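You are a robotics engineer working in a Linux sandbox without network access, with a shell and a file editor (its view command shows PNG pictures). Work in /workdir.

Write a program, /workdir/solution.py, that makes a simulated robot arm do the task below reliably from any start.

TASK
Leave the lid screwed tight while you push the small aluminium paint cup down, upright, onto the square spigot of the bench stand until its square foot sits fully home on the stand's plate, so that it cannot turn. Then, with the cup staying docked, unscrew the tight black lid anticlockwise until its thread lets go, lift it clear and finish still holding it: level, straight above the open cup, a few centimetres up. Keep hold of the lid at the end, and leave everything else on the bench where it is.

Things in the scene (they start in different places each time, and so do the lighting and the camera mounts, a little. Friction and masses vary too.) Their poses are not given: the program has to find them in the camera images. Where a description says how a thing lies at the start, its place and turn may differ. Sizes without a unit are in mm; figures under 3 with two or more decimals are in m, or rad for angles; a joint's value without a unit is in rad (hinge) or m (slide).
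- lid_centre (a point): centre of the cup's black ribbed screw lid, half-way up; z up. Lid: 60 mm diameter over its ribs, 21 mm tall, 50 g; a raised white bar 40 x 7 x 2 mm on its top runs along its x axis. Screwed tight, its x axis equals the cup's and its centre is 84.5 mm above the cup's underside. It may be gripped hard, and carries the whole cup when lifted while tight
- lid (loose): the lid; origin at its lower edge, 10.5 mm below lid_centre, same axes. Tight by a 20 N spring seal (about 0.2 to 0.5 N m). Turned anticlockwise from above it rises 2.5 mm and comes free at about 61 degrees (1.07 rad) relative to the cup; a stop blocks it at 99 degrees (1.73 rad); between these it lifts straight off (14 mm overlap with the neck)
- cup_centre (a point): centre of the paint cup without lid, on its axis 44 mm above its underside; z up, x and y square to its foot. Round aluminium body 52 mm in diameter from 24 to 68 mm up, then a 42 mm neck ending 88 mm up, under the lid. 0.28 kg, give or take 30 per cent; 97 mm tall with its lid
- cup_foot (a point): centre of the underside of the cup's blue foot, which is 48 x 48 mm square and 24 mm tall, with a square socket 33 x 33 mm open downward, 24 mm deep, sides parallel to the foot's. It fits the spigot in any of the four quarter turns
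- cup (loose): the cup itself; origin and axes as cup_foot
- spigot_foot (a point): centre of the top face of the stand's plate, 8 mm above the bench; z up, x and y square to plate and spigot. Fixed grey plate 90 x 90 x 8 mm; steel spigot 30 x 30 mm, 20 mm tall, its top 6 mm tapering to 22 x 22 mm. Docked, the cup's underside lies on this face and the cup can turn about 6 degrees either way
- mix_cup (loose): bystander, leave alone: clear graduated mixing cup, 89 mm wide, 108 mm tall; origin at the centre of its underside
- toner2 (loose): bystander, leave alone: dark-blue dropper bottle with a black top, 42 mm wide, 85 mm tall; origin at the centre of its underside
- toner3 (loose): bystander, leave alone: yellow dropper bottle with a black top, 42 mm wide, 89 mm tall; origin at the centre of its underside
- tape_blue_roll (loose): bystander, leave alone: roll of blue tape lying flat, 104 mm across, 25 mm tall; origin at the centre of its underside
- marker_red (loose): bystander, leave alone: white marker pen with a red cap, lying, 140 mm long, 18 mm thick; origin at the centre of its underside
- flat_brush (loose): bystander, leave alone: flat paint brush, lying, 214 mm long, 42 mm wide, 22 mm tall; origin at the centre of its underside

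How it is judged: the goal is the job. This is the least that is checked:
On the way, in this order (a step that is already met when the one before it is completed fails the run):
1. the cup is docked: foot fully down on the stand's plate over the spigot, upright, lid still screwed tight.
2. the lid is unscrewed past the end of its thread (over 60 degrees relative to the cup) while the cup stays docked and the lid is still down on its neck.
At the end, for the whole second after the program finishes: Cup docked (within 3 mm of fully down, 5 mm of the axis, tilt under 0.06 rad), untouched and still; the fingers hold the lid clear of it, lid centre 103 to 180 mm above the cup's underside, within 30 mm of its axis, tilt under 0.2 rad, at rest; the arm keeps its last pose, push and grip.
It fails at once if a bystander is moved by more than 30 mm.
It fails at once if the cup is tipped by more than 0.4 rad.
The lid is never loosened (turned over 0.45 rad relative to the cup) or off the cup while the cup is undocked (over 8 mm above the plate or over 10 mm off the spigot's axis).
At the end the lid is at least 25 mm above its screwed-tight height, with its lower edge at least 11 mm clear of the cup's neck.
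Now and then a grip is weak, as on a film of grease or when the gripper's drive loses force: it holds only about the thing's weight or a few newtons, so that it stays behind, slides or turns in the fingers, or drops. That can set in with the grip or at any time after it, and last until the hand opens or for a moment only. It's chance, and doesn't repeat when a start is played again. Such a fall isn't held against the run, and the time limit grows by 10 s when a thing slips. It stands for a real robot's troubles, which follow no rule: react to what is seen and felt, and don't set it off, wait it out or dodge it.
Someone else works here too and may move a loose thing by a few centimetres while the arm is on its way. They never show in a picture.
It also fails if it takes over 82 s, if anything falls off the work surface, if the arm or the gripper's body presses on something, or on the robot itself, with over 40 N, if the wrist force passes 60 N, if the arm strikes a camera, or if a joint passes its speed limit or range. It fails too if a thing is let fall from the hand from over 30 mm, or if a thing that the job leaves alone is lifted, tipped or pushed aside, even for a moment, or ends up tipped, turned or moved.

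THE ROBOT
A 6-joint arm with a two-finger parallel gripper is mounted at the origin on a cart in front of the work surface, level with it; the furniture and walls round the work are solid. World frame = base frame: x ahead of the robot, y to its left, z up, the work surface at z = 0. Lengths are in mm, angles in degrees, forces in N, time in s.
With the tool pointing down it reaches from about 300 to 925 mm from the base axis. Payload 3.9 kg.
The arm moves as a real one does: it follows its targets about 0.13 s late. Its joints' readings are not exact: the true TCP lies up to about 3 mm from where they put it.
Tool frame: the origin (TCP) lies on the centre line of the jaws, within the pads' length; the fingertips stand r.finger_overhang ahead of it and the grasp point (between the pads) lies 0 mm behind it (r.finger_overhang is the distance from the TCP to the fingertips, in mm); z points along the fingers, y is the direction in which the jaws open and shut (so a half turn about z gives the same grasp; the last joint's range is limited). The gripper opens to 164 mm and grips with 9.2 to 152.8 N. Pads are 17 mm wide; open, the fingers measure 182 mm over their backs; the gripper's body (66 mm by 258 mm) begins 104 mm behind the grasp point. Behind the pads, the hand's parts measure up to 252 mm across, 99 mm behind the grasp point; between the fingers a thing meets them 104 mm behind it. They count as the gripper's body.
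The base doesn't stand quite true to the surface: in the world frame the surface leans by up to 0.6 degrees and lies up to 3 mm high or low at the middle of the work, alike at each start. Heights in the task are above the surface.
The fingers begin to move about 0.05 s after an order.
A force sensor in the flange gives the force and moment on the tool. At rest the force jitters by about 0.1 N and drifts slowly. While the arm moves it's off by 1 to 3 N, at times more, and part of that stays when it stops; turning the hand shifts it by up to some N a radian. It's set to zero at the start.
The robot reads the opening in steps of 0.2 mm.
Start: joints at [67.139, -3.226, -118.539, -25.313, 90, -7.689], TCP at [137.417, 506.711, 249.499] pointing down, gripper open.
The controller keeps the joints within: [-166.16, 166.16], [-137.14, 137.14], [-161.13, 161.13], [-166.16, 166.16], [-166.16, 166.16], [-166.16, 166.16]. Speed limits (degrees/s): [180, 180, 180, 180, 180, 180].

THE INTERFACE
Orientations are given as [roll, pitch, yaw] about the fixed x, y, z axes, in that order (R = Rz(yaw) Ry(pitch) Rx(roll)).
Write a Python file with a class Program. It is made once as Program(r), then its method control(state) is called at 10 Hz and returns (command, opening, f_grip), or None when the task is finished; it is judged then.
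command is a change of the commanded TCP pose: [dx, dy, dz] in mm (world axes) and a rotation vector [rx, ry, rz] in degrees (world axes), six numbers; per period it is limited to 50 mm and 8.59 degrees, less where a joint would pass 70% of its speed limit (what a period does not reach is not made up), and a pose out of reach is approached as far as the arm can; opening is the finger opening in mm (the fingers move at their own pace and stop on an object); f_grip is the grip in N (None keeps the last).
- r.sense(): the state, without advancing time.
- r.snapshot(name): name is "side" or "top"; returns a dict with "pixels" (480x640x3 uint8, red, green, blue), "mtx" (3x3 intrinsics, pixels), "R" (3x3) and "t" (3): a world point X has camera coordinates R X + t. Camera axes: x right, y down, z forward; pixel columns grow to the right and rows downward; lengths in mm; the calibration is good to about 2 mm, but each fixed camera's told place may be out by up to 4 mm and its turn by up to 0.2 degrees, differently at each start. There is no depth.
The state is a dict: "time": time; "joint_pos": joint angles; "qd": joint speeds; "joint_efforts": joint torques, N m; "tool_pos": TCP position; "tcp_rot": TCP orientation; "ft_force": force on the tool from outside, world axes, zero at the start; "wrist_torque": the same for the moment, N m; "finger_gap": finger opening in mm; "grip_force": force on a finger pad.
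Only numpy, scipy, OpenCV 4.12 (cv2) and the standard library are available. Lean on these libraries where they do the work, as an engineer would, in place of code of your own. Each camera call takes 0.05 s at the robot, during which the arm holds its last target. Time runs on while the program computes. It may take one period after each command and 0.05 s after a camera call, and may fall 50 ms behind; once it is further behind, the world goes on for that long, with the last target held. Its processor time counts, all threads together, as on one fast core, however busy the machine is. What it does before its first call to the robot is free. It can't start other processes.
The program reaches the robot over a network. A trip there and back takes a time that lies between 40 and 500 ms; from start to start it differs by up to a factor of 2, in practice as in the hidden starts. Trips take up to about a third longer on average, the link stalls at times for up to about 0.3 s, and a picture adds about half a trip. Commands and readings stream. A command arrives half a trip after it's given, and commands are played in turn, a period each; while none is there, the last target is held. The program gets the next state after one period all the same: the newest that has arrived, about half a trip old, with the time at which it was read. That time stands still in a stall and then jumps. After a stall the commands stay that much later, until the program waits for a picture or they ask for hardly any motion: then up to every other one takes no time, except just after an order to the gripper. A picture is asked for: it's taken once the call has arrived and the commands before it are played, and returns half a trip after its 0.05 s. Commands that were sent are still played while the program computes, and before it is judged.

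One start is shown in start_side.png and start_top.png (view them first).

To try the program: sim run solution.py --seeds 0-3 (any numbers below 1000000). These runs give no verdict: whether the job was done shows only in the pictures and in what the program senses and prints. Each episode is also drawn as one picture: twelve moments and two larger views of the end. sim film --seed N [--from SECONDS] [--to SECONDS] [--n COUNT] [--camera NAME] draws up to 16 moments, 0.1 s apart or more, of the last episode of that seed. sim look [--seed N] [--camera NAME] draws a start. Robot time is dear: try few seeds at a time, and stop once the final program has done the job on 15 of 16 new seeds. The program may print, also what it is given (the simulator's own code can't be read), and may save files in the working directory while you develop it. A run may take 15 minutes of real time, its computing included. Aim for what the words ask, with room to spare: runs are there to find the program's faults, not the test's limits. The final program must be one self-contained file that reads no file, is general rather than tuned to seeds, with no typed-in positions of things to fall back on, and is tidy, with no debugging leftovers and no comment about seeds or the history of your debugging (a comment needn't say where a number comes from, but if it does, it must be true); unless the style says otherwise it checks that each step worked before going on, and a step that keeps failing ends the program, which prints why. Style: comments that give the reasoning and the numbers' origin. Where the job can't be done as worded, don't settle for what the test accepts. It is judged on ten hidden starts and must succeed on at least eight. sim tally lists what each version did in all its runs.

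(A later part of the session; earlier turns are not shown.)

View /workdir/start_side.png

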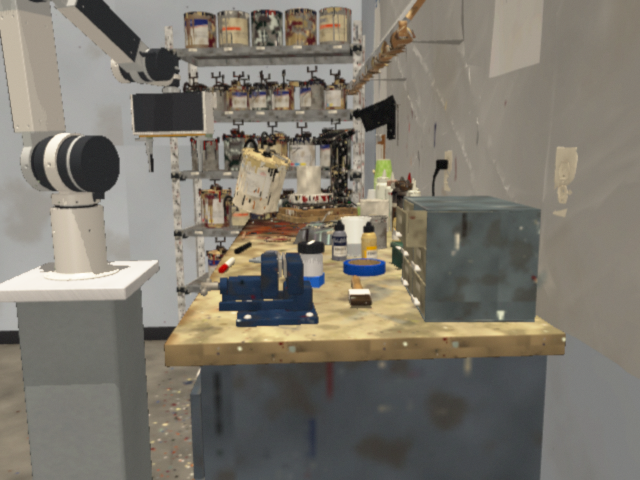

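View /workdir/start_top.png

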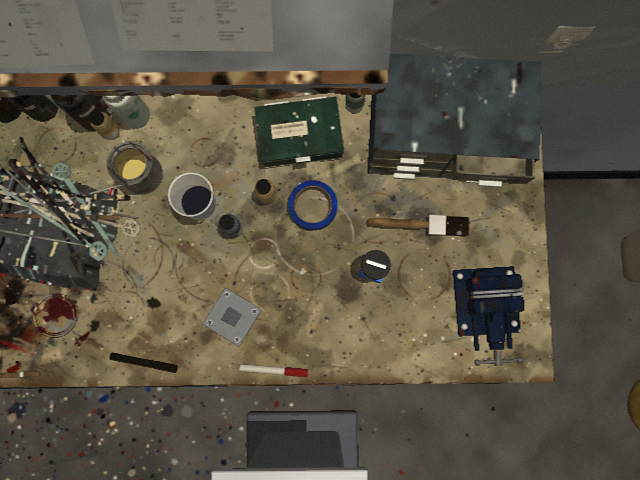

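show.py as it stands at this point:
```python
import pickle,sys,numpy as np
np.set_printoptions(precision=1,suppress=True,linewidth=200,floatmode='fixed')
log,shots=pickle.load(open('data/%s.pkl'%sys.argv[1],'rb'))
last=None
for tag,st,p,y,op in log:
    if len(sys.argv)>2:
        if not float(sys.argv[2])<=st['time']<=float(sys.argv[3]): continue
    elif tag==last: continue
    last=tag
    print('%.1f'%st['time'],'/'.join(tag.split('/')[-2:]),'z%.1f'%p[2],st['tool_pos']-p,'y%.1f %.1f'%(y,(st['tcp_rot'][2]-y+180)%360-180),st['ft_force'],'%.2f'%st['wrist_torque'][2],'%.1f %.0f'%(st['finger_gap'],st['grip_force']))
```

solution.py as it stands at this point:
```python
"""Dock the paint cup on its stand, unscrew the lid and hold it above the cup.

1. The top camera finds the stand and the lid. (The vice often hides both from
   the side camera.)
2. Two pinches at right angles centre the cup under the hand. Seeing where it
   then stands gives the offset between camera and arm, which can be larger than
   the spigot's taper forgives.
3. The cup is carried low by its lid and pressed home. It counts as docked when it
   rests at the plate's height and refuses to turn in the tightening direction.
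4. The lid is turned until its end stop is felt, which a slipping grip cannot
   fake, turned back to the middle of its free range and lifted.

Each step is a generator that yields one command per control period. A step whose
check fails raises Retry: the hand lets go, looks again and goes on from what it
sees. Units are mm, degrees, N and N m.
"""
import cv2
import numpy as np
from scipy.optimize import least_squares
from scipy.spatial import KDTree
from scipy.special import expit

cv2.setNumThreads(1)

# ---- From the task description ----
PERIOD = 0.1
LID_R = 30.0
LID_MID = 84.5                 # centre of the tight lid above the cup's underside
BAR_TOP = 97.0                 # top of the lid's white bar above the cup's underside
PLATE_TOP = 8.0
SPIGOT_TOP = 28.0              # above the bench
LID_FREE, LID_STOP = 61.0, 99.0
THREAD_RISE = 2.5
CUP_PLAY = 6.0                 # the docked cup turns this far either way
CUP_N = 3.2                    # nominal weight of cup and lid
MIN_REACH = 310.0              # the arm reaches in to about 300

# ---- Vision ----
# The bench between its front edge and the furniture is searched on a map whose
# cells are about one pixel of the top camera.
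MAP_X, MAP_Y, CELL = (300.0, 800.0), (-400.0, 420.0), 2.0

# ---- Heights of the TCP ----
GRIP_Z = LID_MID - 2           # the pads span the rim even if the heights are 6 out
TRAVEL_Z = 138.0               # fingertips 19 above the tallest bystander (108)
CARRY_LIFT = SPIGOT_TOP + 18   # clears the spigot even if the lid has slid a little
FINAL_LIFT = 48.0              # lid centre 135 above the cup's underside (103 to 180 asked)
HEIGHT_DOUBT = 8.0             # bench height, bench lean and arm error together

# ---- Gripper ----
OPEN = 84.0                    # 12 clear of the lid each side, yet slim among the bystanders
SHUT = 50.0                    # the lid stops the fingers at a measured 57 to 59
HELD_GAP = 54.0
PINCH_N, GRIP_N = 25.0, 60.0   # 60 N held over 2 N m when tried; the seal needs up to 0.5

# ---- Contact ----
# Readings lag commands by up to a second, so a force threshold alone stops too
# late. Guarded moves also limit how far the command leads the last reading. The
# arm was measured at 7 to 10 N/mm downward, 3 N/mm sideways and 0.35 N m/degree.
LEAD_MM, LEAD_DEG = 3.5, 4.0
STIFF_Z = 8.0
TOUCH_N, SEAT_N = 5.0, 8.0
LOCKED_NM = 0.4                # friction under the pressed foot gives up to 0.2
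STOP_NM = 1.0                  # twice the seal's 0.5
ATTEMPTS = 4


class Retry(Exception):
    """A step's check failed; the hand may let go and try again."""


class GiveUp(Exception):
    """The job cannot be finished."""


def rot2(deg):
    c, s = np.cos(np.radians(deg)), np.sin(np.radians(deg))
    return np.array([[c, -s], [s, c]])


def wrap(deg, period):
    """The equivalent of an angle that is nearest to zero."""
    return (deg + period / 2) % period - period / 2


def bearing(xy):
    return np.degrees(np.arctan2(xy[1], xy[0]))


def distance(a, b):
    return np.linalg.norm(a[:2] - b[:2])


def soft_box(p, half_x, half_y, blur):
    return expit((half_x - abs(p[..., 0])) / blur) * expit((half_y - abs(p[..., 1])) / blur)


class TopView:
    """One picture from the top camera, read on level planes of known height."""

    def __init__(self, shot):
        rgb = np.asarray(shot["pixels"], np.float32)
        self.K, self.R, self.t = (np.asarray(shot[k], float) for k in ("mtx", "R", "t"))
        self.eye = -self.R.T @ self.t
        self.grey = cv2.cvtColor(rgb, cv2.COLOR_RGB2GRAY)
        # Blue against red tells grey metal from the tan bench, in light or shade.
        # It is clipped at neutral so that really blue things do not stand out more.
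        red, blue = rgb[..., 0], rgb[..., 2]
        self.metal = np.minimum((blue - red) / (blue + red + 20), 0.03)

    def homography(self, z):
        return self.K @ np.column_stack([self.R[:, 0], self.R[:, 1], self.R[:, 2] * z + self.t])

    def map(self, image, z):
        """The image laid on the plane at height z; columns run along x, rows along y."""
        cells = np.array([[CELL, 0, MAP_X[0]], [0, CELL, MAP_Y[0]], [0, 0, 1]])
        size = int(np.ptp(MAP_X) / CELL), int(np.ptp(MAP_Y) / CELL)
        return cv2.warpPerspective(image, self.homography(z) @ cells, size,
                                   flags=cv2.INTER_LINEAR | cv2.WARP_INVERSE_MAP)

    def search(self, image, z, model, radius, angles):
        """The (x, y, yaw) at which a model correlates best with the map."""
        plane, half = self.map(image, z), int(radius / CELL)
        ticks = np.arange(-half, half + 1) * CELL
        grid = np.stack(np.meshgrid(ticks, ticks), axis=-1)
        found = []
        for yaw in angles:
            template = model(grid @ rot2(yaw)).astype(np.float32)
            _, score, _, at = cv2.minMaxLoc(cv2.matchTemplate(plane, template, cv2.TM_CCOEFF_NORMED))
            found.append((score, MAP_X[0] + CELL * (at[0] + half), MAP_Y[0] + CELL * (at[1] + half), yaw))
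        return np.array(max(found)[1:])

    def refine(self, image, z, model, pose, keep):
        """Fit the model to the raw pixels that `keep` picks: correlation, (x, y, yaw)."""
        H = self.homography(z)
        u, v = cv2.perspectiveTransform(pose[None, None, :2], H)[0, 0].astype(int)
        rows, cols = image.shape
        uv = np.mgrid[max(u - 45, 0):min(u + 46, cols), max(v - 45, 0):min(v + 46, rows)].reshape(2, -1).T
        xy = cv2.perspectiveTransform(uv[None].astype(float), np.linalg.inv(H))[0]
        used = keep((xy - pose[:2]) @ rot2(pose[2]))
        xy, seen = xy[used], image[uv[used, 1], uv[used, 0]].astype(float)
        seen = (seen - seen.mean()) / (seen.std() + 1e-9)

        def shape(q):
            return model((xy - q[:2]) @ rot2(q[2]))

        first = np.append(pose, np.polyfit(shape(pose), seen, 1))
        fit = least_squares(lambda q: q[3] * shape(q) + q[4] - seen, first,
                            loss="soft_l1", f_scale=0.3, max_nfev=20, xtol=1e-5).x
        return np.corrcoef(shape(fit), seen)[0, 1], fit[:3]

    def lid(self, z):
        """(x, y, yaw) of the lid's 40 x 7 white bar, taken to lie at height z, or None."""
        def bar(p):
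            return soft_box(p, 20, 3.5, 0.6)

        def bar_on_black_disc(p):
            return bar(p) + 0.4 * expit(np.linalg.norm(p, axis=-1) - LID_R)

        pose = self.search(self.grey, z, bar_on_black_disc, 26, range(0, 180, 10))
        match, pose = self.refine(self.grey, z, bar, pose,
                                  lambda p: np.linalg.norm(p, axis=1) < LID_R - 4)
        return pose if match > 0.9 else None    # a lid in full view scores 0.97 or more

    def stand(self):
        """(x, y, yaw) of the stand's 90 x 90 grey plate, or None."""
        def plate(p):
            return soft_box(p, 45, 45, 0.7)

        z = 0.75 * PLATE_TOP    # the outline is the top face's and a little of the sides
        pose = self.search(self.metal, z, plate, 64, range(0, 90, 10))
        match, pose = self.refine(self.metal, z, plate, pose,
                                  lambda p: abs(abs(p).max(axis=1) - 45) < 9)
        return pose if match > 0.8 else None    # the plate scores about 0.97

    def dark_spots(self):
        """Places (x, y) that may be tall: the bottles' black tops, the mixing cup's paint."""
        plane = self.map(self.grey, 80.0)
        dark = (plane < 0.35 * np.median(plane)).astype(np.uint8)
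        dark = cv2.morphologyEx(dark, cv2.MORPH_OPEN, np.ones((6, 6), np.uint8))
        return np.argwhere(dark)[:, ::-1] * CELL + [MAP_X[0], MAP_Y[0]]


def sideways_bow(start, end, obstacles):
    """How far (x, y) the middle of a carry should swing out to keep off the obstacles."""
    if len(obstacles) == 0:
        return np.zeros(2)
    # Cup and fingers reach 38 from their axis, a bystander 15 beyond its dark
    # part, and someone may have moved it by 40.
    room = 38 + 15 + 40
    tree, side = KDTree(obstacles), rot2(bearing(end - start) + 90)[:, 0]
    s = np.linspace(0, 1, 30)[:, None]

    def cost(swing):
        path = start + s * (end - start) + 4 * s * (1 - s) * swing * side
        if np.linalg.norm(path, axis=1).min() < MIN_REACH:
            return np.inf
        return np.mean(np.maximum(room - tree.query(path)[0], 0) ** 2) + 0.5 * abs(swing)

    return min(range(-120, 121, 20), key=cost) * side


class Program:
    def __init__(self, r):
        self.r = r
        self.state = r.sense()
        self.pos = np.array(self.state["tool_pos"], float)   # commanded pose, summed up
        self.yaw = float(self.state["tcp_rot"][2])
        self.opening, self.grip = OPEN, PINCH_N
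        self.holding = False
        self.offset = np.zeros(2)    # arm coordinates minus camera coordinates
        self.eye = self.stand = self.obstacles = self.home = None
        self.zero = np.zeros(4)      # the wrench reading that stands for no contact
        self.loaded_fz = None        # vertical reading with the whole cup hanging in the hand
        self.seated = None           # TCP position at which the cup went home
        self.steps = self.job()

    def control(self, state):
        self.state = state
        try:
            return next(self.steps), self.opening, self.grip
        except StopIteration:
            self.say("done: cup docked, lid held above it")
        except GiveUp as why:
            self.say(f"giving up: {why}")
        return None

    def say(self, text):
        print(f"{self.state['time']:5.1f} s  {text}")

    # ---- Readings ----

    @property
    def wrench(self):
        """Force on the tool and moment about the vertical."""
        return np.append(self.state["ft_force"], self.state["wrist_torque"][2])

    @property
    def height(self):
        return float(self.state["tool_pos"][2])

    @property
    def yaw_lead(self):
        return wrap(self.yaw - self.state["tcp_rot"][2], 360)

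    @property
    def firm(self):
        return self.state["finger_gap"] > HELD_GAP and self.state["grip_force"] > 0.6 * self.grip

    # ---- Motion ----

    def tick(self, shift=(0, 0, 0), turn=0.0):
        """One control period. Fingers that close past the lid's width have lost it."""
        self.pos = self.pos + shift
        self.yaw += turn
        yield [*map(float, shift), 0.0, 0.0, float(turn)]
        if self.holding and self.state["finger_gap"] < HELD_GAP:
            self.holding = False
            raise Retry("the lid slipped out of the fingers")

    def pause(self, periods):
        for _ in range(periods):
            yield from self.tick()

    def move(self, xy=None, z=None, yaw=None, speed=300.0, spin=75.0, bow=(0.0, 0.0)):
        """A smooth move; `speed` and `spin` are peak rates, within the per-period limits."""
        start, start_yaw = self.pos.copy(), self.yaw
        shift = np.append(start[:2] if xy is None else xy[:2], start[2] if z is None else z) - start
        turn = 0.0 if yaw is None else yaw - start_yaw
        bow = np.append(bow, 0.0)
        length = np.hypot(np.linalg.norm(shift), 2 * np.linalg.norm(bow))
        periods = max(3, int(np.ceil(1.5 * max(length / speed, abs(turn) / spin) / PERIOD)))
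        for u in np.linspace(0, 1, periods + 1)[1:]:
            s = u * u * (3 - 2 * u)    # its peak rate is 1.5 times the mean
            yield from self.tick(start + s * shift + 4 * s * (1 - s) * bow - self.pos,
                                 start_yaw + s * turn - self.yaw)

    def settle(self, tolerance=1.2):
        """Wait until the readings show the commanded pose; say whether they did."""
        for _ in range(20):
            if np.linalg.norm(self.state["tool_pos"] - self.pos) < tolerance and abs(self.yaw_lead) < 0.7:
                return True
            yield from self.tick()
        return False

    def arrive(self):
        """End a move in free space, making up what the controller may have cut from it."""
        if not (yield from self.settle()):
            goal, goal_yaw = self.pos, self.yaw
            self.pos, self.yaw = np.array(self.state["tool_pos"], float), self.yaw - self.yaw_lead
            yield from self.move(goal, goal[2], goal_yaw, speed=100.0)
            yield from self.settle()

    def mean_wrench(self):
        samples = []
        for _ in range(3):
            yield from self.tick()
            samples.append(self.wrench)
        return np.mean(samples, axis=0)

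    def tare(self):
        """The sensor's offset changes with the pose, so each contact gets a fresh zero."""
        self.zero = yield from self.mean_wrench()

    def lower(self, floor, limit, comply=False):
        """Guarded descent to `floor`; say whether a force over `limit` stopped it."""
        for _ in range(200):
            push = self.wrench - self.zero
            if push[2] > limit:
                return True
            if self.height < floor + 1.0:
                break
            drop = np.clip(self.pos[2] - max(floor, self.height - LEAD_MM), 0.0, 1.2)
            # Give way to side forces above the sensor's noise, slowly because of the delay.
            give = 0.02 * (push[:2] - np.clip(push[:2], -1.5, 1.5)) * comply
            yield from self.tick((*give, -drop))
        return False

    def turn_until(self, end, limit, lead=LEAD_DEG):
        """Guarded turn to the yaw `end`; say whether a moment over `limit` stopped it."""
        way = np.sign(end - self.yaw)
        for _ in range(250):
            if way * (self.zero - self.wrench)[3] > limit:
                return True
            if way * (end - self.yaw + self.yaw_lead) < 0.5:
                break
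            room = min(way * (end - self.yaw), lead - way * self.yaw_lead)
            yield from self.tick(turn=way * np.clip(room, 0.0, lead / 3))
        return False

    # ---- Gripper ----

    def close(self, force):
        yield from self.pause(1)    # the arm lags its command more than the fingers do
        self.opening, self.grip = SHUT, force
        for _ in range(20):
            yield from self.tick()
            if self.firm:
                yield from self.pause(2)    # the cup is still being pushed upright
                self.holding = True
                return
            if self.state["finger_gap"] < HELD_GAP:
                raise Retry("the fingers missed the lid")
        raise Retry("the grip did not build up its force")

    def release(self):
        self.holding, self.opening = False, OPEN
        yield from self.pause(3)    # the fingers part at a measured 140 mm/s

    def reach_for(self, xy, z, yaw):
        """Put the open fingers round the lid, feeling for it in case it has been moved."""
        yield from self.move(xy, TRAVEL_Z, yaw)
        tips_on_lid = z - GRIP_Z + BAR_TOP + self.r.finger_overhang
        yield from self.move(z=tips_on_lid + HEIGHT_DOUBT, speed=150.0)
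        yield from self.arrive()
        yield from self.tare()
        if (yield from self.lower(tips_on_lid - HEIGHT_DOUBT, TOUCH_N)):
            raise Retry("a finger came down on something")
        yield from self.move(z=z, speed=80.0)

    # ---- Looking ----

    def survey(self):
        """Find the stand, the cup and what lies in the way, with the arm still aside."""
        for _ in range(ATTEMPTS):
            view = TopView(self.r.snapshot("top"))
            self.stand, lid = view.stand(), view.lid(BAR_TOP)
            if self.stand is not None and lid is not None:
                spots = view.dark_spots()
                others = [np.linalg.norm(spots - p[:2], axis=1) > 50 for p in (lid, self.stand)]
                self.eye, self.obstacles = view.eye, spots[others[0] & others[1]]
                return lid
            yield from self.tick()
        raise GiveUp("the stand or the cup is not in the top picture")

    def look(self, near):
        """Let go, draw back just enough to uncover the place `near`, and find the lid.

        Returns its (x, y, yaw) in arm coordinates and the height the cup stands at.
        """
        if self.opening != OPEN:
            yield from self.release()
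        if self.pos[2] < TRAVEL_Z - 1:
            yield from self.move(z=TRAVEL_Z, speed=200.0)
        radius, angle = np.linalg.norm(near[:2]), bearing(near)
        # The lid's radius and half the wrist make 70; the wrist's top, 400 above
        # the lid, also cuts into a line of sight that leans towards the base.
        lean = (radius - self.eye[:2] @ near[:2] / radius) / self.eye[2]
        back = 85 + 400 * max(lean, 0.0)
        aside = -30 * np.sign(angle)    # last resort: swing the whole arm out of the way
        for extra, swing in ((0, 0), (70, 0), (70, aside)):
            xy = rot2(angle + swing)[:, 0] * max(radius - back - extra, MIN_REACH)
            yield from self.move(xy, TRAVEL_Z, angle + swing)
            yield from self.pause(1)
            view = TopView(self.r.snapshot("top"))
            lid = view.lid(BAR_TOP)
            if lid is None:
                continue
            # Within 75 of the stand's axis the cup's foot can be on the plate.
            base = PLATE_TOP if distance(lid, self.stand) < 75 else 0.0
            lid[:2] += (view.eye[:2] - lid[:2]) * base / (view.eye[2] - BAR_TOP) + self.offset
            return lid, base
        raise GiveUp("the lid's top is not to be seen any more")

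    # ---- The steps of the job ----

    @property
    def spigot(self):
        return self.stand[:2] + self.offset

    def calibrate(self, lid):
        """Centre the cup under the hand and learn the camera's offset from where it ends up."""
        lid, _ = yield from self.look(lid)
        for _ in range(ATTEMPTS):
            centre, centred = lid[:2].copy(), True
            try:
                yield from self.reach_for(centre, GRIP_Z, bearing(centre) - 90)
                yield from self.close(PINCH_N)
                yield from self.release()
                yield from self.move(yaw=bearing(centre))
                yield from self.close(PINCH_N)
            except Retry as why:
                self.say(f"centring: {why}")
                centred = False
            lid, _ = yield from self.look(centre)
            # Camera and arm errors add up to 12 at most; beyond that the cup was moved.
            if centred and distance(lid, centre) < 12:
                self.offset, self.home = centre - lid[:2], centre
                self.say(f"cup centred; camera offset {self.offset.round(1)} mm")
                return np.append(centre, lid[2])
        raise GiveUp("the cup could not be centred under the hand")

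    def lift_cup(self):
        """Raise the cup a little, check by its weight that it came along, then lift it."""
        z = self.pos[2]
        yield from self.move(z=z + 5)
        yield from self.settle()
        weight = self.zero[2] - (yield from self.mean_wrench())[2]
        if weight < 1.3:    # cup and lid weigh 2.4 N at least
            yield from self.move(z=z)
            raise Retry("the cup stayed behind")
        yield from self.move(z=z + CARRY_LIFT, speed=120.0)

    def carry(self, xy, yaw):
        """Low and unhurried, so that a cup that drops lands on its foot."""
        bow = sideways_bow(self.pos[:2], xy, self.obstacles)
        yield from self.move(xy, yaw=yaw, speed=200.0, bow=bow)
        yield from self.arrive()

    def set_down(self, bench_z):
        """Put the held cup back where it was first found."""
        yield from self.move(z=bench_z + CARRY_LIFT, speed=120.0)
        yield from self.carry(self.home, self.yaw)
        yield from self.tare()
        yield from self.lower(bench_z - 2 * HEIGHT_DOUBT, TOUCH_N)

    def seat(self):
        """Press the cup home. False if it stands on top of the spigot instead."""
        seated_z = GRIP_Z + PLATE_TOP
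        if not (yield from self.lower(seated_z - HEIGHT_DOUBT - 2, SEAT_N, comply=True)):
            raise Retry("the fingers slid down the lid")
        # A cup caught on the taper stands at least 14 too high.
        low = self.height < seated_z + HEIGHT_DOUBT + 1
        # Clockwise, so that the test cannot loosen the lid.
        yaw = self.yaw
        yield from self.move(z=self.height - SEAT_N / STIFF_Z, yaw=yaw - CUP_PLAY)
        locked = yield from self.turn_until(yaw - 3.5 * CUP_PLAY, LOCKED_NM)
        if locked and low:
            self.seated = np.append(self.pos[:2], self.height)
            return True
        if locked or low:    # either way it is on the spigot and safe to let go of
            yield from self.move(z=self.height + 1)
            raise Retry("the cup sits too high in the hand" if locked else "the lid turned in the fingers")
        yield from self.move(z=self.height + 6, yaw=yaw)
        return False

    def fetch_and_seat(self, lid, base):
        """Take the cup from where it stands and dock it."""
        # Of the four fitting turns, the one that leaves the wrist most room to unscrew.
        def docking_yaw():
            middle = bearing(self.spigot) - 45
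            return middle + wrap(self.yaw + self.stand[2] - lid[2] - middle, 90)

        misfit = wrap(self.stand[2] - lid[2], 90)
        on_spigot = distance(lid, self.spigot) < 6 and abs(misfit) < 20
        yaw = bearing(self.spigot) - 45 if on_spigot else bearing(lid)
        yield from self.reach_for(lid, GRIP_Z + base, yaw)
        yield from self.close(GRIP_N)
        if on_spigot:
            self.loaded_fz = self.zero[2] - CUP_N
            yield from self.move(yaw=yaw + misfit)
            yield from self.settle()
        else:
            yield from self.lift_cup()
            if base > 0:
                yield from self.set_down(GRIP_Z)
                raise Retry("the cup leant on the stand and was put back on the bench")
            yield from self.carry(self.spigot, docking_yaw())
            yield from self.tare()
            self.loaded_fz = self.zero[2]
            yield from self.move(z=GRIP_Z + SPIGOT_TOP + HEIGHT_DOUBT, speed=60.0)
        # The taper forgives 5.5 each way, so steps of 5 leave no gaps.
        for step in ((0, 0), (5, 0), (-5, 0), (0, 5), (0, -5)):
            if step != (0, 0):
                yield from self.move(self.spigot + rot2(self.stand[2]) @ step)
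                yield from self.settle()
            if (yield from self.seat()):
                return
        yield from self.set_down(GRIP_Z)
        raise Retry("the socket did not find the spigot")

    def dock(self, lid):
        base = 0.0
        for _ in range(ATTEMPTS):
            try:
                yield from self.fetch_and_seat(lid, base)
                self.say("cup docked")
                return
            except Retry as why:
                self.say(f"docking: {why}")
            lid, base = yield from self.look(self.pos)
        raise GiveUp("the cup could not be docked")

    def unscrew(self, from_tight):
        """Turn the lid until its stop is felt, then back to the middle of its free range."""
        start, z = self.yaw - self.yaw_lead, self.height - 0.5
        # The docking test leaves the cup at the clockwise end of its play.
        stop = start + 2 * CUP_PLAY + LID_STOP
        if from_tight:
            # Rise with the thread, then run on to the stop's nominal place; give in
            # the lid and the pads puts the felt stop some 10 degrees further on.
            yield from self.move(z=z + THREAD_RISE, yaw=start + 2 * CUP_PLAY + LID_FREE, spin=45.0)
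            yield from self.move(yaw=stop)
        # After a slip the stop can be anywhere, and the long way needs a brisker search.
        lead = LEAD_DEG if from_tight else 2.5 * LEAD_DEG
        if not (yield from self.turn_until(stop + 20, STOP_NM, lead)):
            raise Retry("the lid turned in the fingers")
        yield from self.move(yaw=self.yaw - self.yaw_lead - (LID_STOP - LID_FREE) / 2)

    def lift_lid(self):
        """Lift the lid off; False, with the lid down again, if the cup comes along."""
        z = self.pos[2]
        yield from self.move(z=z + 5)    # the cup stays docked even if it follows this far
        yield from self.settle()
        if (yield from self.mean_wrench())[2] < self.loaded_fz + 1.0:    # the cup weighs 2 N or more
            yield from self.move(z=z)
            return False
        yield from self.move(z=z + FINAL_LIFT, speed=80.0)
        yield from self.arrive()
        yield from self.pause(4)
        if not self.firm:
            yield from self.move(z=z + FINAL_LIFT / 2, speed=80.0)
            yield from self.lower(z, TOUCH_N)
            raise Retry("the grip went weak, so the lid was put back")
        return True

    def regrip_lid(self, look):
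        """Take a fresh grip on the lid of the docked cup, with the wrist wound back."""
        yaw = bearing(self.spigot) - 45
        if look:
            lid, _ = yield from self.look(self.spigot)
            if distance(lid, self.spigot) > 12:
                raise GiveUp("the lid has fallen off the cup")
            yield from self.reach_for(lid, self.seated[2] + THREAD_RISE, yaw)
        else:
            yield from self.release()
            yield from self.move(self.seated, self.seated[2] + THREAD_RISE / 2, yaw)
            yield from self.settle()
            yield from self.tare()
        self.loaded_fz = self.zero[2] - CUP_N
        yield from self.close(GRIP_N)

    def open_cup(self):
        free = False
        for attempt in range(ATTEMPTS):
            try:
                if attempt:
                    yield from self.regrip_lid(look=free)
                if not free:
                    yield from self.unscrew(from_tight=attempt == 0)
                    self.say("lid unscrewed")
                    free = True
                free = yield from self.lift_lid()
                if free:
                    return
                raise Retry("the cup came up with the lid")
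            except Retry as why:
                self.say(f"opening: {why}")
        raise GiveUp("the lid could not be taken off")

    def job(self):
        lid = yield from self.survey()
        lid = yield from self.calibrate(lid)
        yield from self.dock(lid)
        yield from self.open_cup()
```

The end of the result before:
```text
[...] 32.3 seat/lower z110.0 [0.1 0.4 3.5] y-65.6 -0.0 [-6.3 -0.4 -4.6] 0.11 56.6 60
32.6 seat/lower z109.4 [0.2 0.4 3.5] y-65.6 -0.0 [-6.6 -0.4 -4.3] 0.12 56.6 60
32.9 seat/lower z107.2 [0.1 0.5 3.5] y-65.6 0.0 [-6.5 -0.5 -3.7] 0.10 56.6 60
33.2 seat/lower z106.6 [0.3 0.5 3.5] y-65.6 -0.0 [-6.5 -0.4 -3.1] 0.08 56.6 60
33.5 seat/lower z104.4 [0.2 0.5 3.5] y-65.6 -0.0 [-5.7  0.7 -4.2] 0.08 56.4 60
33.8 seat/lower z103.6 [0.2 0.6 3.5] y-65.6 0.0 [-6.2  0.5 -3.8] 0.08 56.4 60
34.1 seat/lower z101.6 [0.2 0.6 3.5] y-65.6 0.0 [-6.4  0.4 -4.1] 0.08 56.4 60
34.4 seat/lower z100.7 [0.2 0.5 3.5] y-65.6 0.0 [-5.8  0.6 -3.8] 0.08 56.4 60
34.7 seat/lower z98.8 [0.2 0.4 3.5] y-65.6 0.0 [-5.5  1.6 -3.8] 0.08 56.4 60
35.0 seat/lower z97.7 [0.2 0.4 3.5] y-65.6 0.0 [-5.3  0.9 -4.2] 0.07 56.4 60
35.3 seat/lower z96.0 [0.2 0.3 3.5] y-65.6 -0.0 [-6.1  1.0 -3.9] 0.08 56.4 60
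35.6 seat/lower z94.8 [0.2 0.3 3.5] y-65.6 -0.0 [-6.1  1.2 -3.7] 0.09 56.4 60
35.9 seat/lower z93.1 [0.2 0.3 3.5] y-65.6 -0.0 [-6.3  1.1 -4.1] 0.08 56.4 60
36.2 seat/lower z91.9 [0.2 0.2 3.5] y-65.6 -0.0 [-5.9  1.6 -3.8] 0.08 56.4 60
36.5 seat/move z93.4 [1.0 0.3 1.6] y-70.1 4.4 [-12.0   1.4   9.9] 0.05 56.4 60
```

```bash
cd /workdir; python - <<'E'
s=open('solution.py').read()
def rep(a,b):
    global s
    assert s.count(a)==1,a
    s=s.replace(a,b)
a=s.index("    def seat(self)"); b=s.index("    def fetch_and_seat")
s=s[:a]+'''    def resists_turning(self, angle, lead=LEAD_DEG):
        """Does the spigot hold the cup? Tried clockwise, which cannot loosen the lid."""
        return (yield from self.turn_until(self.yaw - angle, LOCKED_NM, lead))

    def seat(self):
        """Press the cup home. False, with the cup raised again, if it meets the spigot's top."""
        seated_z = GRIP_Z + PLATE_TOP
        if not (yield from self.lower(seated_z - HEIGHT_DOUBT - 2, SEAT_N, comply=True)):
            raise Retry("the fingers slid down the lid")
        contact = self.height
        # A cup caught on the taper stands at least 14 too high.
        if contact < seated_z + HEIGHT_DOUBT:
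            yield from self.move(z=contact - SEAT_N / STIFF_Z, yaw=self.yaw - CUP_PLAY)
            if not (yield from self.resists_turning(4 * CUP_PLAY)):
                yield from self.move(z=contact + 1)
                raise Retry("the lid turned in the fingers")
            self.seated = np.append(self.pos[:2], self.height)
            return True
        # It may yet be home, having slid down in the fingers. Raised by more than
        # the taper's 6, only a cup that is well down on the spigot still cannot turn.
        yield from self.move(z=contact + 7)
        yield from self.settle()
        if (yield from self.resists_turning(3.5 * CUP_PLAY, 2 * LEAD_DEG)):
            yield from self.move(z=contact + 1, yaw=self.yaw - self.yaw_lead + CUP_PLAY)
            raise Retry("the cup has slid down in the fingers")
        return False

'''+s[b:]
a=s.index("        # The taper forgives 5.5"); b=s.index("        yield from self.set_down(GRIP_Z)\n        raise Retry(\"the socket")
s=s[:a]+'''        if (yield from self.seat()):
            return
        # The cup may have turned in the fingers (their pads can jump a rib, some 15
        # degrees) or be off to one side; the spigot forgives 6 degrees and 5.5 mm.
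        for turn, step in ((-14, (0, 0)), (14, (0, 0)), (0, (6, 0)), (0, (-6, 0)), (0, (0, 6)), (0, (0, -6))):
            self.say("docking: met the top of the spigot, trying beside it")
            yield from self.move(self.spigot + rot2(self.stand[2]) @ step, yaw=yaw + turn)
            yield from self.settle()
            if (yield from self.seat()):
                return
'''+s[b:]
rep('''            yield from self.move(yaw=yaw + misfit)
''','''            yaw += misfit
            yield from self.move(yaw=yaw)
''')
rep('''            yield from self.carry(self.spigot, docking_yaw())
''','''            yaw = unscrew_from + wrap(yaw + misfit - unscrew_from, 90)
            yield from self.carry(self.spigot, yaw)
''')
a=s.index("        # Of the four fitting turns"); b=s.index("        misfit = ")
s=s[:a]+s[b:]
rep("        yaw = bearing(self.spigot) - 45 if on_spigot else bearing(lid)","        yaw = self.unscrew_from if on_spigot else bearing(lid)")
rep("yaw = unscrew_from + wrap(yaw + misfit - unscrew_from, 90)","yaw = self.unscrew_from + wrap(yaw + misfit - self.unscrew_from, 90)")
rep("        yaw = bearing(self.spigot) - 45\n","        yaw = self.unscrew_from\n")
rep('''    def calibrate(self''','''    @property
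    def unscrew_from(self):
        """A hand yaw from which, give or take 45, the last joint can turn 140 further."""
        return bearing(self.spigot) - 50

    def calibrate(self''')
rep('''        if weight < 1.3:    # cup and lid weigh 2.4 N at least
            yield from self.move(z=z)
            raise Retry("the cup stayed behind")''','''        if weight < 1.3 or not self.firm:    # cup and lid weigh 2.4 N at least
            yield from self.move(z=z)
            raise Retry("the grip is too weak to lift the cup")''')
open('solution.py','w').write(s)
E
cat > inj_tail.py <<'E'

_Q=Program
class Program(_Q):
    """fault injection, chosen by the stand position (i.e. by start)"""
    faults=FAULTS
    def survey(s):
        o=yield from _Q.survey(s); s.n=0; s.nl=0
        s.f=[v for k,v in s.faults.items() if abs(s.stand[0]-k)<0.6][0]; print('   FAULT',s.f); return o
    def look(s,near):
        o=yield from _Q.look(s,near); s.nl+=1
        if s.nl==1 and 'moved' in s.f: o[0][:2]+=s.f['moved']
        if s.nl==2 and 'yaw' in s.f: o[0][2]+=s.f['yaw']
        if s.nl==2 and 'stand' in s.f: s.stand[:2]+=s.f['stand']
        return o
    def inject(s,out):
        t='/'.join(s.stack()); f=getattr(s,'f',{})
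        for key,(n0,n1) in f.get('open',{}).items():
            c=s.__dict__.setdefault('c',{})
            if key in t or key in c:
                c[key]=c.get(key,0)+1
                if n0<=c[key]<n1 and out[1]==SHUT: return out[0],64,out[2]
        return out
E
mk(){ (cat solution.py dbg_tail.py; echo "FAULTS=$1"; cat inj_tail.py) > inj.py; }
mk "{449.3:{'moved':(24,0),'yaw':15},558.6:{'moved':(0,25),'yaw':-15},443.6:{'open':{'carry':(10,15),'unscrew':(8,30)}},505.9:{'moved':(-8,18),'open':{'lift_lid':(20,25)}}}"
sim run inj.py --seeds 1-4
```

```text
seed 1: ran (72.88 s)
  peaks (forces smoothed over 0.04 s; joint_speed as a share of its limit): {'wrist_N': 19.6, 'joint_speed': 0.42}
  printed:
       survey [ 508.  -227.1  153.4] [505.9 210.1  82.8]
       FAULT {'moved': (-8, 18), 'open': {'lift_lid': (20, 25)}}
       look 4.2 [ 508.  -227.1  153.4] 0.0
      9.7 s  centring: a finger came down on something
       look 11.9 [ 507.7 -227.   153.5] 0.0
       look 25.4 [ 503.9 -221.5  154.7] 0.0
     25.4 s  cup centred; camera offset [ 3.8 -5.4] mm
     49.0 s  cup docked
     55.4 s  lid unscrewed
     58.4 s  opening: the lid slipped out of the fingers
       look 60.4 [511.2 200.5  84. ] 8.0
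     71.2 s  done: cup docked, lid held above it
       log r13 seated [-0.   0.2 87.8]
seed 2: ran (49.79 s)
  peaks (forces smoothed over 0.04 s; joint_speed as a share of its limit): {'wrist_N': 17.96, 'joint_speed': 0.42}
  printed:
       survey [533.5  75.1 150.1] [ 449.3 -230.3   54.2]
       FAULT {'moved': (24, 0), 'yaw': 15}
       look 3.0 [533.5  75.1 150.1] 0.0
      8.0 s  centring: a finger came down on something
       look 10.2 [534.2  75.3 150.2] 0.0
       look 21.7 [536.5  76.5 149.7] 0.0
     21.7 s  cup centred; camera offset [-2.3 -1.3] mm
     39.6 s  cup docked
     45.5 s  lid unscrewed
     48.2 s  done: cup docked, lid held above it
       log r12 seated [ 0.  -0.  93.1]
seed 3: ran (53.29 s)
  peaks (forces smoothed over 0.04 s; joint_speed as a share of its limit): {'wrist_N': 16.86, 'joint_speed': 0.42}
  printed:
       survey [ 545.9 -193.5  100.6] [558.6   4.5  62.7]
       FAULT {'moved': (0, 25), 'yaw': -15}
       look 4.1 [ 545.8 -193.6  100.6] 0.0
     11.4 s  centring: the fingers missed the lid
       look 14.2 [ 538.3 -193.   104.7] 0.0
       look 26.2 [ 537.6 -196.1  105.1] 0.0
     26.2 s  cup centred; camera offset [0.7 3.2] mm
     43.6 s  cup docked
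     49.3 s  lid unscrewed
     51.8 s  done: cup docked, lid held above it
       log r11 seated [ 0.   0.  89.4]
seed 4: stopped at 82.00 s: out of time (82.0 s)
  peaks (forces smoothed over 0.04 s; joint_speed as a share of its limit): {'wrist_N': 20.54, 'joint_speed': 0.42}
  printed:
       survey [531.9 109.8  24. ] [443.6 -68.5  63.6]
       FAULT {'open': {'carry': (10, 15), 'unscrew': (8, 30)}}
       look 3.1 [531.9 109.8  23.9] 0.0
       look 16.2 [527.3 110.1  24.9] 0.0
     16.2 s  cup centred; camera offset [ 4.6 -0.4] mm
     26.7 s  docking: the lid slipped out of the fingers
       look 28.1 [479.1   3.  164.4] 0.0
     45.0 s  docking: met the top of the spigot, trying beside it
     50.5 s  docking: met the top of the spigot, trying beside it
     56.5 s  docking: met the top of the spigot, trying beside it
     61.9 s  docking: met the top of the spigot, trying beside it
     67.5 s  docking: met the top of the spigot, trying beside it
     73.3 s  docking: met the top of the spigot, trying beside it
seed 1 drawn, picture: /workdir/pics/film_28_1.png
seed 2 drawn, picture: /workdir/pics/film_28_2.png
seed 3 drawn, picture: /workdir/pics/film_28_3.png
seed 4 drawn, picture: /workdir/pics/film_28_4.png
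4 run
```

```bash
cd /workdir; sim film --seed 4 --from 25.5 --to 46 --n 12 --camera top; sim film --seed 4 --from 25.8 --to 46 --n 12 --camera side; python show.py r13 57 72 | awk 'NR%3==0'
```

```text
picture: /workdir/pics/part_0_4.png
picture: /workdir/pics/part_1_4.png
57.3 lift_lid/move z137.8 [  0.2   0.3 -31.1] y84.1 -0.0 [ 1.1  1.4 -1.7] -0.00 57.7 60
57.6 arrive/settle z137.8 [  0.3   0.4 -11.0] y84.1 -0.0 [ 0.5  0.8 -0.7] -0.01 57.7 60
57.9 lift_lid/pause z137.8 [0.3 0.4 0.1] y84.1 -0.0 [0.9 1.0 0.1] -0.01 63.6 0
58.2 lift_lid/pause z137.8 [0.1 0.3 0.5] y84.1 -0.0 [ 0.7  1.2 -0.0] -0.01 64.0 0
58.5 release/pause z135.3 [0.1 0.3 3.1] y84.1 -0.0 [ 0.6  1.1 -0.2] -0.00 50.1 0
58.8 look/move z137.3 [0.4 0.3 1.0] y84.1 -0.0 [ 0.5  1.3 -0.1] -0.00 49.9 0
59.1 look/move z138.0 [ 8.1  3.5 -1.6] y80.1 4.0 [ 0.3  0.9 -0.4] -0.01 81.2 0
59.4 look/move z138.0 [39.0 16.1 -1.6] y63.6 20.5 [ 0.8  0.9 -0.1] 0.01 84.0 0
59.7 look/move z138.0 [72.2 29.8  0.7] y42.4 37.4 [0.9 1.6 0.0] -0.00 84.0 0
60.0 look/move z138.0 [73.3 30.2  0.9] y25.8 37.9 [-0.4 -0.8 -0.3] 0.01 84.0 0
60.3 look/pause z138.0 [44.2 18.4  1.0] y21.9 22.8 [-2.3 -0.6  0.5] 0.00 84.0 0
61.2 reach_for/move z138.0 [-25.9  -9.1   0.7] y11.1 10.8 [-4.6 -0.4  0.2] 0.00 84.0 0
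61.5 reach_for/move z138.0 [-78.2 -28.1   0.2] y-10.5 31.9 [-5.8 -1.0 -0.2] 0.00 84.0 0
61.8 reach_for/move z138.0 [-92.2 -33.7   0.2] y-26.7 37.6 [-5.5 -1.2  0.9] -0.02 84.0 0
62.1 reach_for/move z127.5 [-41.5 -15.6  11.2] y-28.1 17.0 [-7.5  0.2  0.5] -0.05 84.0 0
62.4 arrive/settle z123.8 [-4.8 -2.3 14.7] y-28.1 1.9 [-7.6  2.1 -0.2] -0.08 84.0 0
62.7 arrive/settle z123.8 [0.7 0.0 6.8] y-28.1 0.0 [-8.1  2.2  0.7] -0.08 84.0 0
63.0 tare/mean_wrench z123.8 [0.3 0.4 0.8] y-28.1 -0.0 [-7.8  2.3  0.3] -0.07 84.0 0
63.3 reach_for/lower z121.4 [0.2 0.4 3.1] y-28.1 0.0 [-7.7  2.0 -0.1] -0.08 84.0 0
63.6 reach_for/lower z120.9 [0.2 0.4 3.5] y-28.1 0.0 [-7.7  2.2 -0.3] -0.07 84.0 0
63.9 reach_for/lower z118.7 [0.1 0.4 3.5] y-28.1 0.0 [-7.7  3.0  0.4] -0.07 84.0 0
64.2 reach_for/lower z118.0 [0.2 0.4 3.5] y-28.1 0.0 [-8.0  2.8  0.3] -0.07 84.0 0
64.5 reach_for/lower z116.0 [0.1 0.4 3.5] y-28.1 0.0 [-8.3  2.3  0.7] -0.07 84.0 0
64.8 reach_for/lower z115.1 [0.2 0.4 3.5] y-28.1 0.0 [-8.3  2.2  1.1] -0.07 84.0 0
65.1 reach_for/lower z113.2 [0.2 0.4 3.5] y-28.1 0.0 [-8.1  2.4  0.8] -0.07 84.0 0
65.4 reach_for/lower z112.1 [0.2 0.4 3.5] y-28.1 0.0 [-8.0  2.8  0.5] -0.07 84.0 0
65.7 reach_for/lower z110.4 [0.1 0.4 3.5] y-28.1 0.0 [-8.5  3.0  0.7] -0.07 84.0 0
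66.0 reach_for/lower z109.2 [0.2 0.4 3.5] y-28.1 0.0 [-8.4  2.1  0.5] -0.07 84.0 0
66.3 reach_for/lower z107.8 [0.2 0.4 3.3] y-28.1 0.0 [-8.1  2.3  0.6] -0.08 84.0 0
66.6 reach_for/lower z107.8 [0.1 0.4 2.1] y-28.1 0.0 [-8.2  2.5  0.9] -0.07 84.0 0
66.9 reach_for/move z105.0 [0.1 0.4 3.5] y-28.1 0.0 [-8.3  2.5  0.2] -0.06 84.0 0
67.2 reach_for/move z90.3 [ 0.1  0.4 18.1] y-28.1 0.0 [-8.7  2.5  0.4] -0.08 84.0 0
67.5 regrip_lid/close z90.3 [ 0.4  0.4 15.1] y-28.1 -0.0 [-8.1  2.3  1.7] -0.08 84.0 0
67.8 regrip_lid/close z90.3 [-0.1  0.3  1.3] y-28.1 -0.0 [-8.0  2.7  0.1] -0.07 84.0 0
68.1 close/pause z90.3 [0.4 0.6 0.9] y-28.1 -0.0 [-7.8  4.2  1.7] -0.07 58.2 60
68.4 lift_lid/move z94.0 [ 0.4  0.6 -2.9] y-28.1 0.0 [-7.7  4.2  1.4] -0.07 58.2 60
68.7 lift_lid/settle z95.3 [ 0.4  0.6 -4.2] y-28.1 0.0 [-7.8  4.2  1.8] -0.06 58.2 60
69.0 lift_lid/settle z95.3 [-1.2 -0.1 -2.8] y-28.1 0.0 [-8.0  3.2 -0.3] -0.07 58.2 60
69.3 lift_lid/mean_wrench z95.3 [-0.2  0.1  0.2] y-28.1 -0.0 [-8.2  1.9 -0.1] -0.08 58.2 60
69.6 lift_lid/move z106.4 [  0.1   0.2 -10.6] y-28.1 0.0 [-8.8  1.8 -0.2] -0.08 58.2 60
69.9 lift_lid/move z127.1 [  0.1   0.3 -31.0] y-28.1 0.0 [-8.7  2.4 -0.5] -0.08 58.2 60
70.2 lift_lid/move z138.3 [  0.1   0.4 -32.2] y-28.1 0.0 [-7.9  2.2 -0.9] -0.07 58.2 60
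70.5 arrive/settle z138.3 [  0.3   0.4 -11.0] y-28.1 -0.0 [-7.8  2.2 -0.1] -0.06 58.2 60
70.8 lift_lid/pause z138.3 [0.2 0.4 0.0] y-28.1 0.0 [-7.7  2.7 -0.6] -0.05 58.2 60
71.1 lift_lid/pause z138.3 [0.1 0.4 0.5] y-28.1 0.0 [-7.9  2.3 -0.7] -0.07 58.2 60
```

View /workdir/pics/part_0_4.png

View /workdir/pics/part_1_4.png

View /workdir/pics/film_28_1.png

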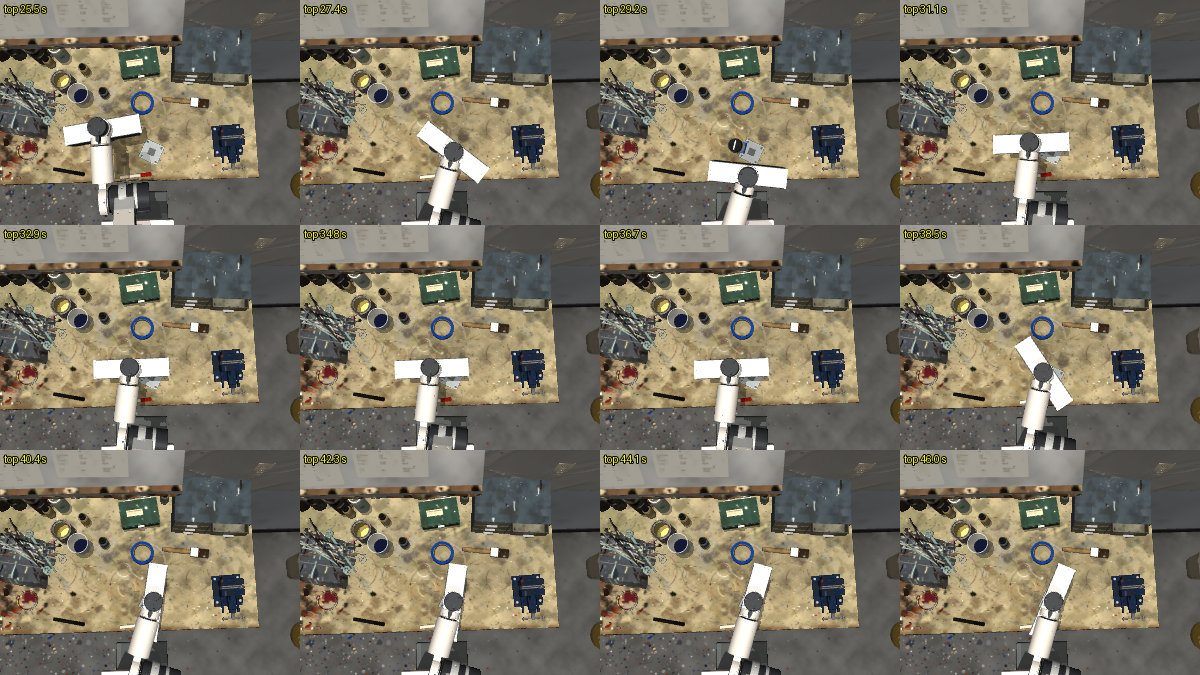

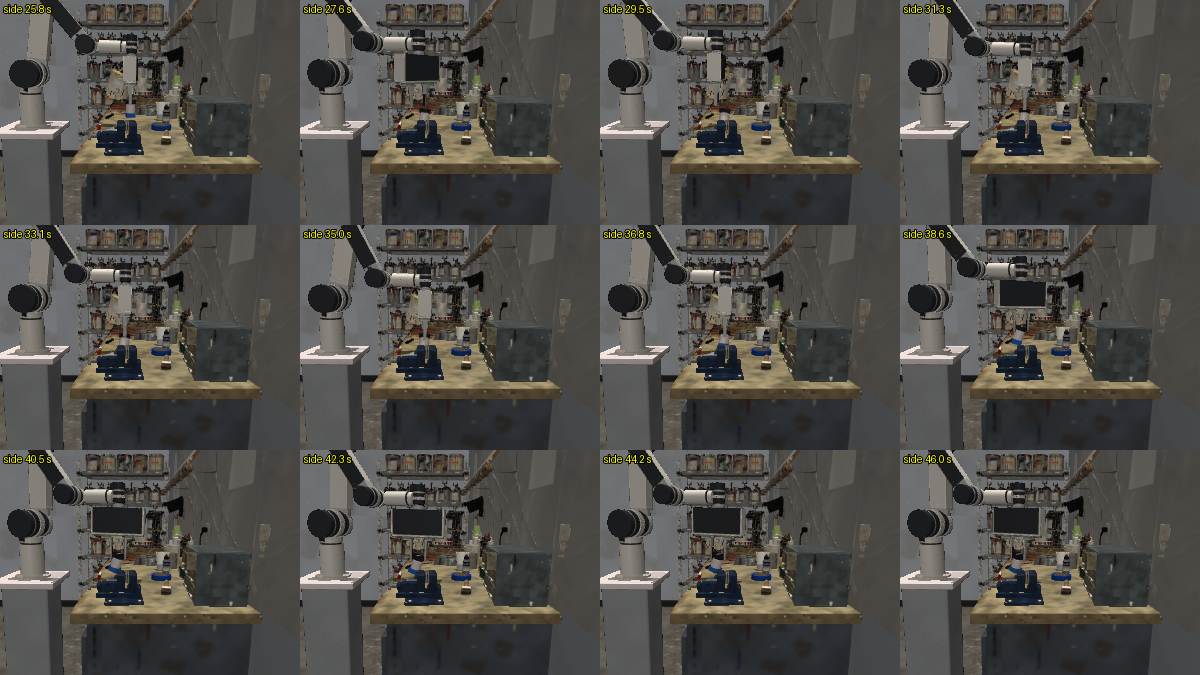

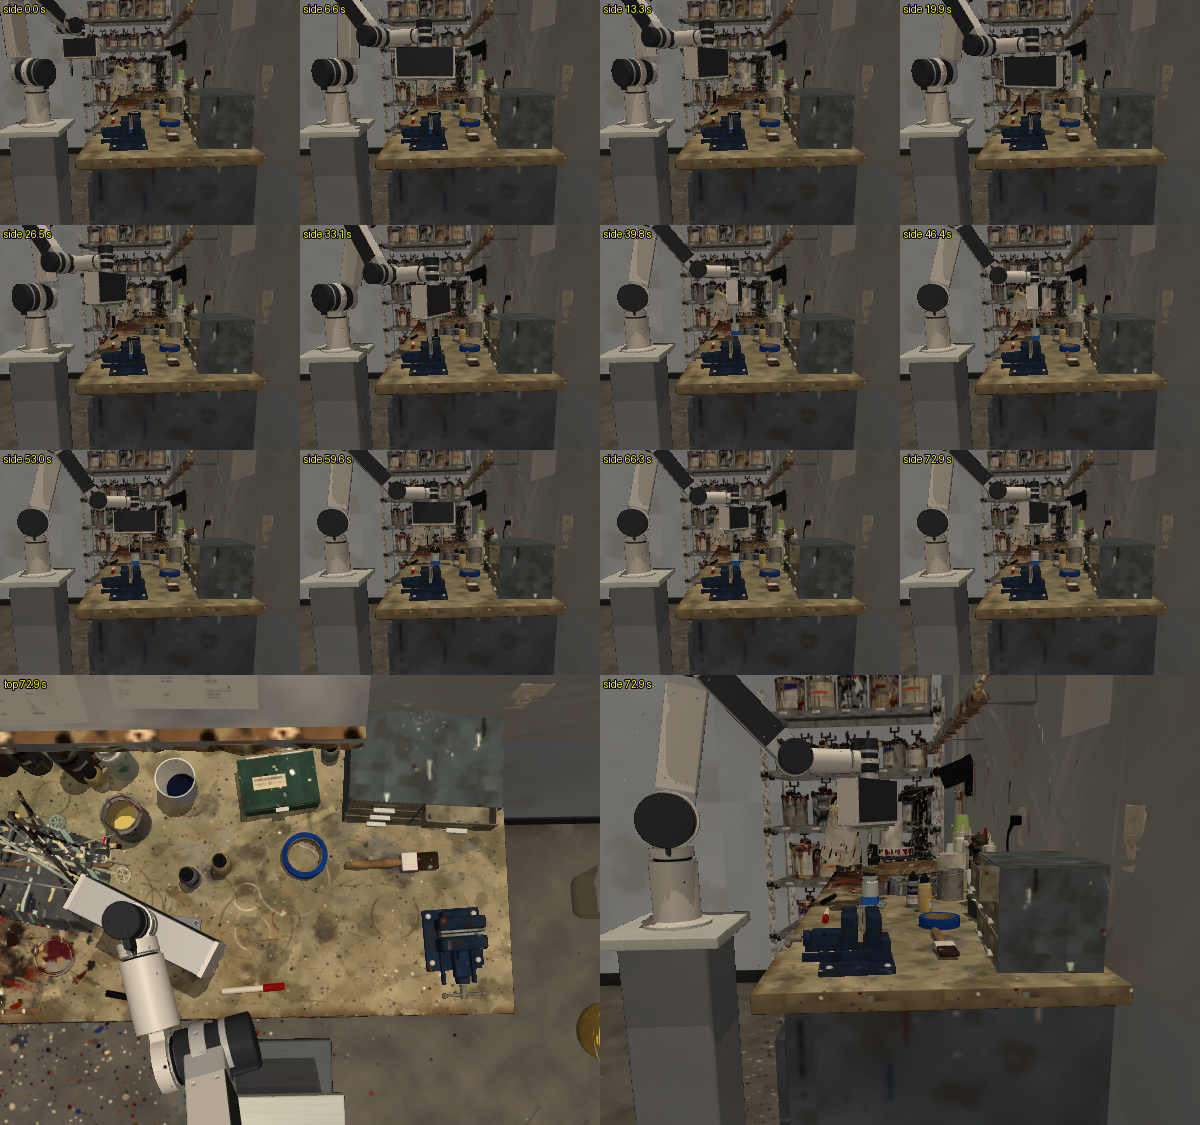

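```bash
cd /workdir; python - <<'E'
s=open('solution.py').read()
def rep(a,b):
    global s
    assert s.count(a)==1,a
    s=s.replace(a,b)
rep('''            # Within 75 of the stand's axis the cup's foot can be on the plate.
            base = PLATE_TOP if distance(lid, self.stand) < 75 else 0.0''','''            # The foot can be on the plate out to their half diagonals, 64 + 34, plus its lean.
            base = PLATE_TOP if distance(lid, self.stand) < 105 else 0.0''')
rep("LEAD_MM, LEAD_DEG = 3.5, 4.0","LEAD_MM, LEAD_DEG = 4.5, 4.0")
rep("0.0, 1.2)","0.0, LEAD_MM / 3)")
rep("tips_on_lid + HEIGHT_DOUBT, speed","tips_on_lid + HEIGHT_DOUBT - 2, speed")
rep('''    def calibrate(self''','''    def levelling_yaw(self, lid):
        """Jaws in line with the spigot: they right a lid or cup that leans away from it."""
        middle = bearing(lid)
        return middle + wrap(bearing(lid[:2] - self.spigot) + 90 - middle, 180)

    def calibrate(self''')
rep('''        yaw = self.unscrew_from if on_spigot else bearing(lid)
''','''        leaning = base > 0 and not on_spigot
        yaw = self.unscrew_from if on_spigot else self.levelling_yaw(lid) if leaning else bearing(lid)
''')
rep('''            if base > 0:
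                yield from self.set_down(GRIP_Z)
''','''            if leaning:
                yield from self.set_down(GRIP_Z + base + HEIGHT_DOUBT)
''')
rep('''        yield from self.set_down(GRIP_Z)
        raise''','''        yield from self.set_down(GRIP_Z + SPIGOT_TOP)
        raise''')
a=s.index("    def set_down"); b=s.index("    def resists_turning")
s=s[:a]+'''    def set_down(self, feel_from):
        """Put the held cup back where it was centred, feeling for the bench from a given height."""
        yield from self.move(z=max(self.pos[2], GRIP_Z + CARRY_LIFT), speed=120.0)
        yield from self.carry(self.home, self.yaw)
        yield from self.tare()
        yield from self.move(z=feel_from, speed=80.0)
        yield from self.lower(GRIP_Z - 2 * HEIGHT_DOUBT, TOUCH_N)

'''+s[b:]
rep('''        """Take a fresh grip on the lid of the docked cup, with the wrist wound back."""
        yaw = self.unscrew_from
        if look:''','''        """Take a fresh grip on the lid: a loose one where it is seen, else with the wrist wound back."""
        if loose:''')
rep("def regrip_lid(self, look)","def regrip_lid(self, loose)")
rep("regrip_lid(look=free)","regrip_lid(loose=free)")
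rep("self.seated[2] + THREAD_RISE, yaw)","self.seated[2] + THREAD_RISE, self.levelling_yaw(lid))")
rep("self.seated[2] + THREAD_RISE / 2, yaw)","self.seated[2] + THREAD_RISE / 2, self.unscrew_from)")
open('solution.py','w').write(s)
E
mk(){ (cat solution.py dbg_tail.py; echo "FAULTS=$1"; cat inj_tail.py) > inj.py; }
mk "{449.3:{'yaw':16,'open':{'unscrew':(8,30)}},558.6:{'yaw':-16},443.6:{'open':{'carry':(10,15)}},505.9:{'stand':(8,0)}}"
sim run inj.py --seeds 1-4
```

```text
seed 1: ran (77.09 s)
  peaks (forces smoothed over 0.04 s; joint_speed as a share of its limit): {'wrist_N': 25.66, 'joint_speed': 0.42}
  printed:
       survey [ 508.  -227.1  153.4] [505.9 210.1  82.8]
       FAULT {'stand': (8, 0)}
       look 4.2 [ 508.  -227.1  153.4] 0.0
       look 16.4 [ 504.4 -221.7  154.6] 0.0
     16.4 s  cup centred; camera offset [ 3.6 -5.4] mm
     34.7 s  docking: met the top of the spigot, trying beside it
     40.3 s  docking: met the top of the spigot, trying beside it
     46.5 s  docking: met the top of the spigot, trying beside it
     52.3 s  docking: met the top of the spigot, trying beside it
     58.3 s  docking: met the top of the spigot, trying beside it
     66.3 s  cup docked
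     72.5 s  lid unscrewed
     75.4 s  done: cup docked, lid held above it
       log r16 seated [-6.   0.8 88. ]
seed 2: ran (61.09 s)
  peaks (forces smoothed over 0.04 s; joint_speed as a share of its limit): {'wrist_N': 21.72, 'joint_speed': 0.41}
  printed:
       survey [533.5  75.1 150.1] [ 449.3 -230.3   54.2]
       FAULT {'yaw': 16, 'open': {'unscrew': (8, 30)}}
       look 3.0 [533.5  75.1 150.1] 0.0
       look 13.9 [535.9  76.2 150.1] 0.0
     13.9 s  cup centred; camera offset [-2.4 -1.2] mm
     28.8 s  docking: met the top of the spigot, trying beside it
     33.0 s  docking: met the top of the spigot, trying beside it
     39.6 s  cup docked
     46.2 s  opening: the lid turned in the fingers
     56.8 s  lid unscrewed
     59.5 s  done: cup docked, lid held above it
       log r15 seated [ 0.   0.  93.1]
seed 3: ran (45.0 s)
  peaks (forces smoothed over 0.04 s; joint_speed as a share of its limit): {'wrist_N': 20.44, 'joint_speed': 0.41}
  printed:
       survey [ 545.9 -193.5  100.6] [558.6   4.5  62.7]
       FAULT {'yaw': -16}
       look 4.1 [ 545.8 -193.6  100.6] 0.0
       look 15.4 [ 545.4 -196.5  107.7] 0.0
     15.4 s  cup centred; camera offset [0.4 2.9] mm
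     29.8 s  docking: met the top of the spigot, trying beside it
     35.4 s  cup docked
     41.0 s  lid unscrewed
     43.5 s  done: cup docked, lid held above it
       log r14 seated [-0.   0.  89.4]
seed 4: ran (68.21 s)
  peaks (forces smoothed over 0.04 s; joint_speed as a share of its limit): {'wrist_N': 21.31, 'joint_speed': 0.42}
  printed:
       survey [531.9 109.8  24. ] [443.6 -68.5  63.6]
       FAULT {'open': {'carry': (10, 15)}}
       look 3.1 [531.9 109.8  23.9] 0.0
       look 15.1 [527.1 110.1   9.4] 0.0
     15.1 s  cup centred; camera offset [ 4.8 -0.3] mm
     24.6 s  docking: the lid slipped out of the fingers
       look 25.8 [482.8   1.4 163.2] 8.0
     38.7 s  docking: the cup leant on the stand and was put back on the bench
       look 40.2 [526.3  89.1 165.9] 0.0
     57.6 s  cup docked
     63.7 s  lid unscrewed
     66.6 s  done: cup docked, lid held above it
       log r17 seated [ 0. -0. 92.]
seed 1 drawn, picture: /workdir/pics/film_32_1.png
seed 2 drawn, picture: /workdir/pics/film_32_2.png
seed 3 drawn, picture: /workdir/pics/film_32_3.png
seed 4 drawn, picture: /workdir/pics/film_32_4.png
4 run
```

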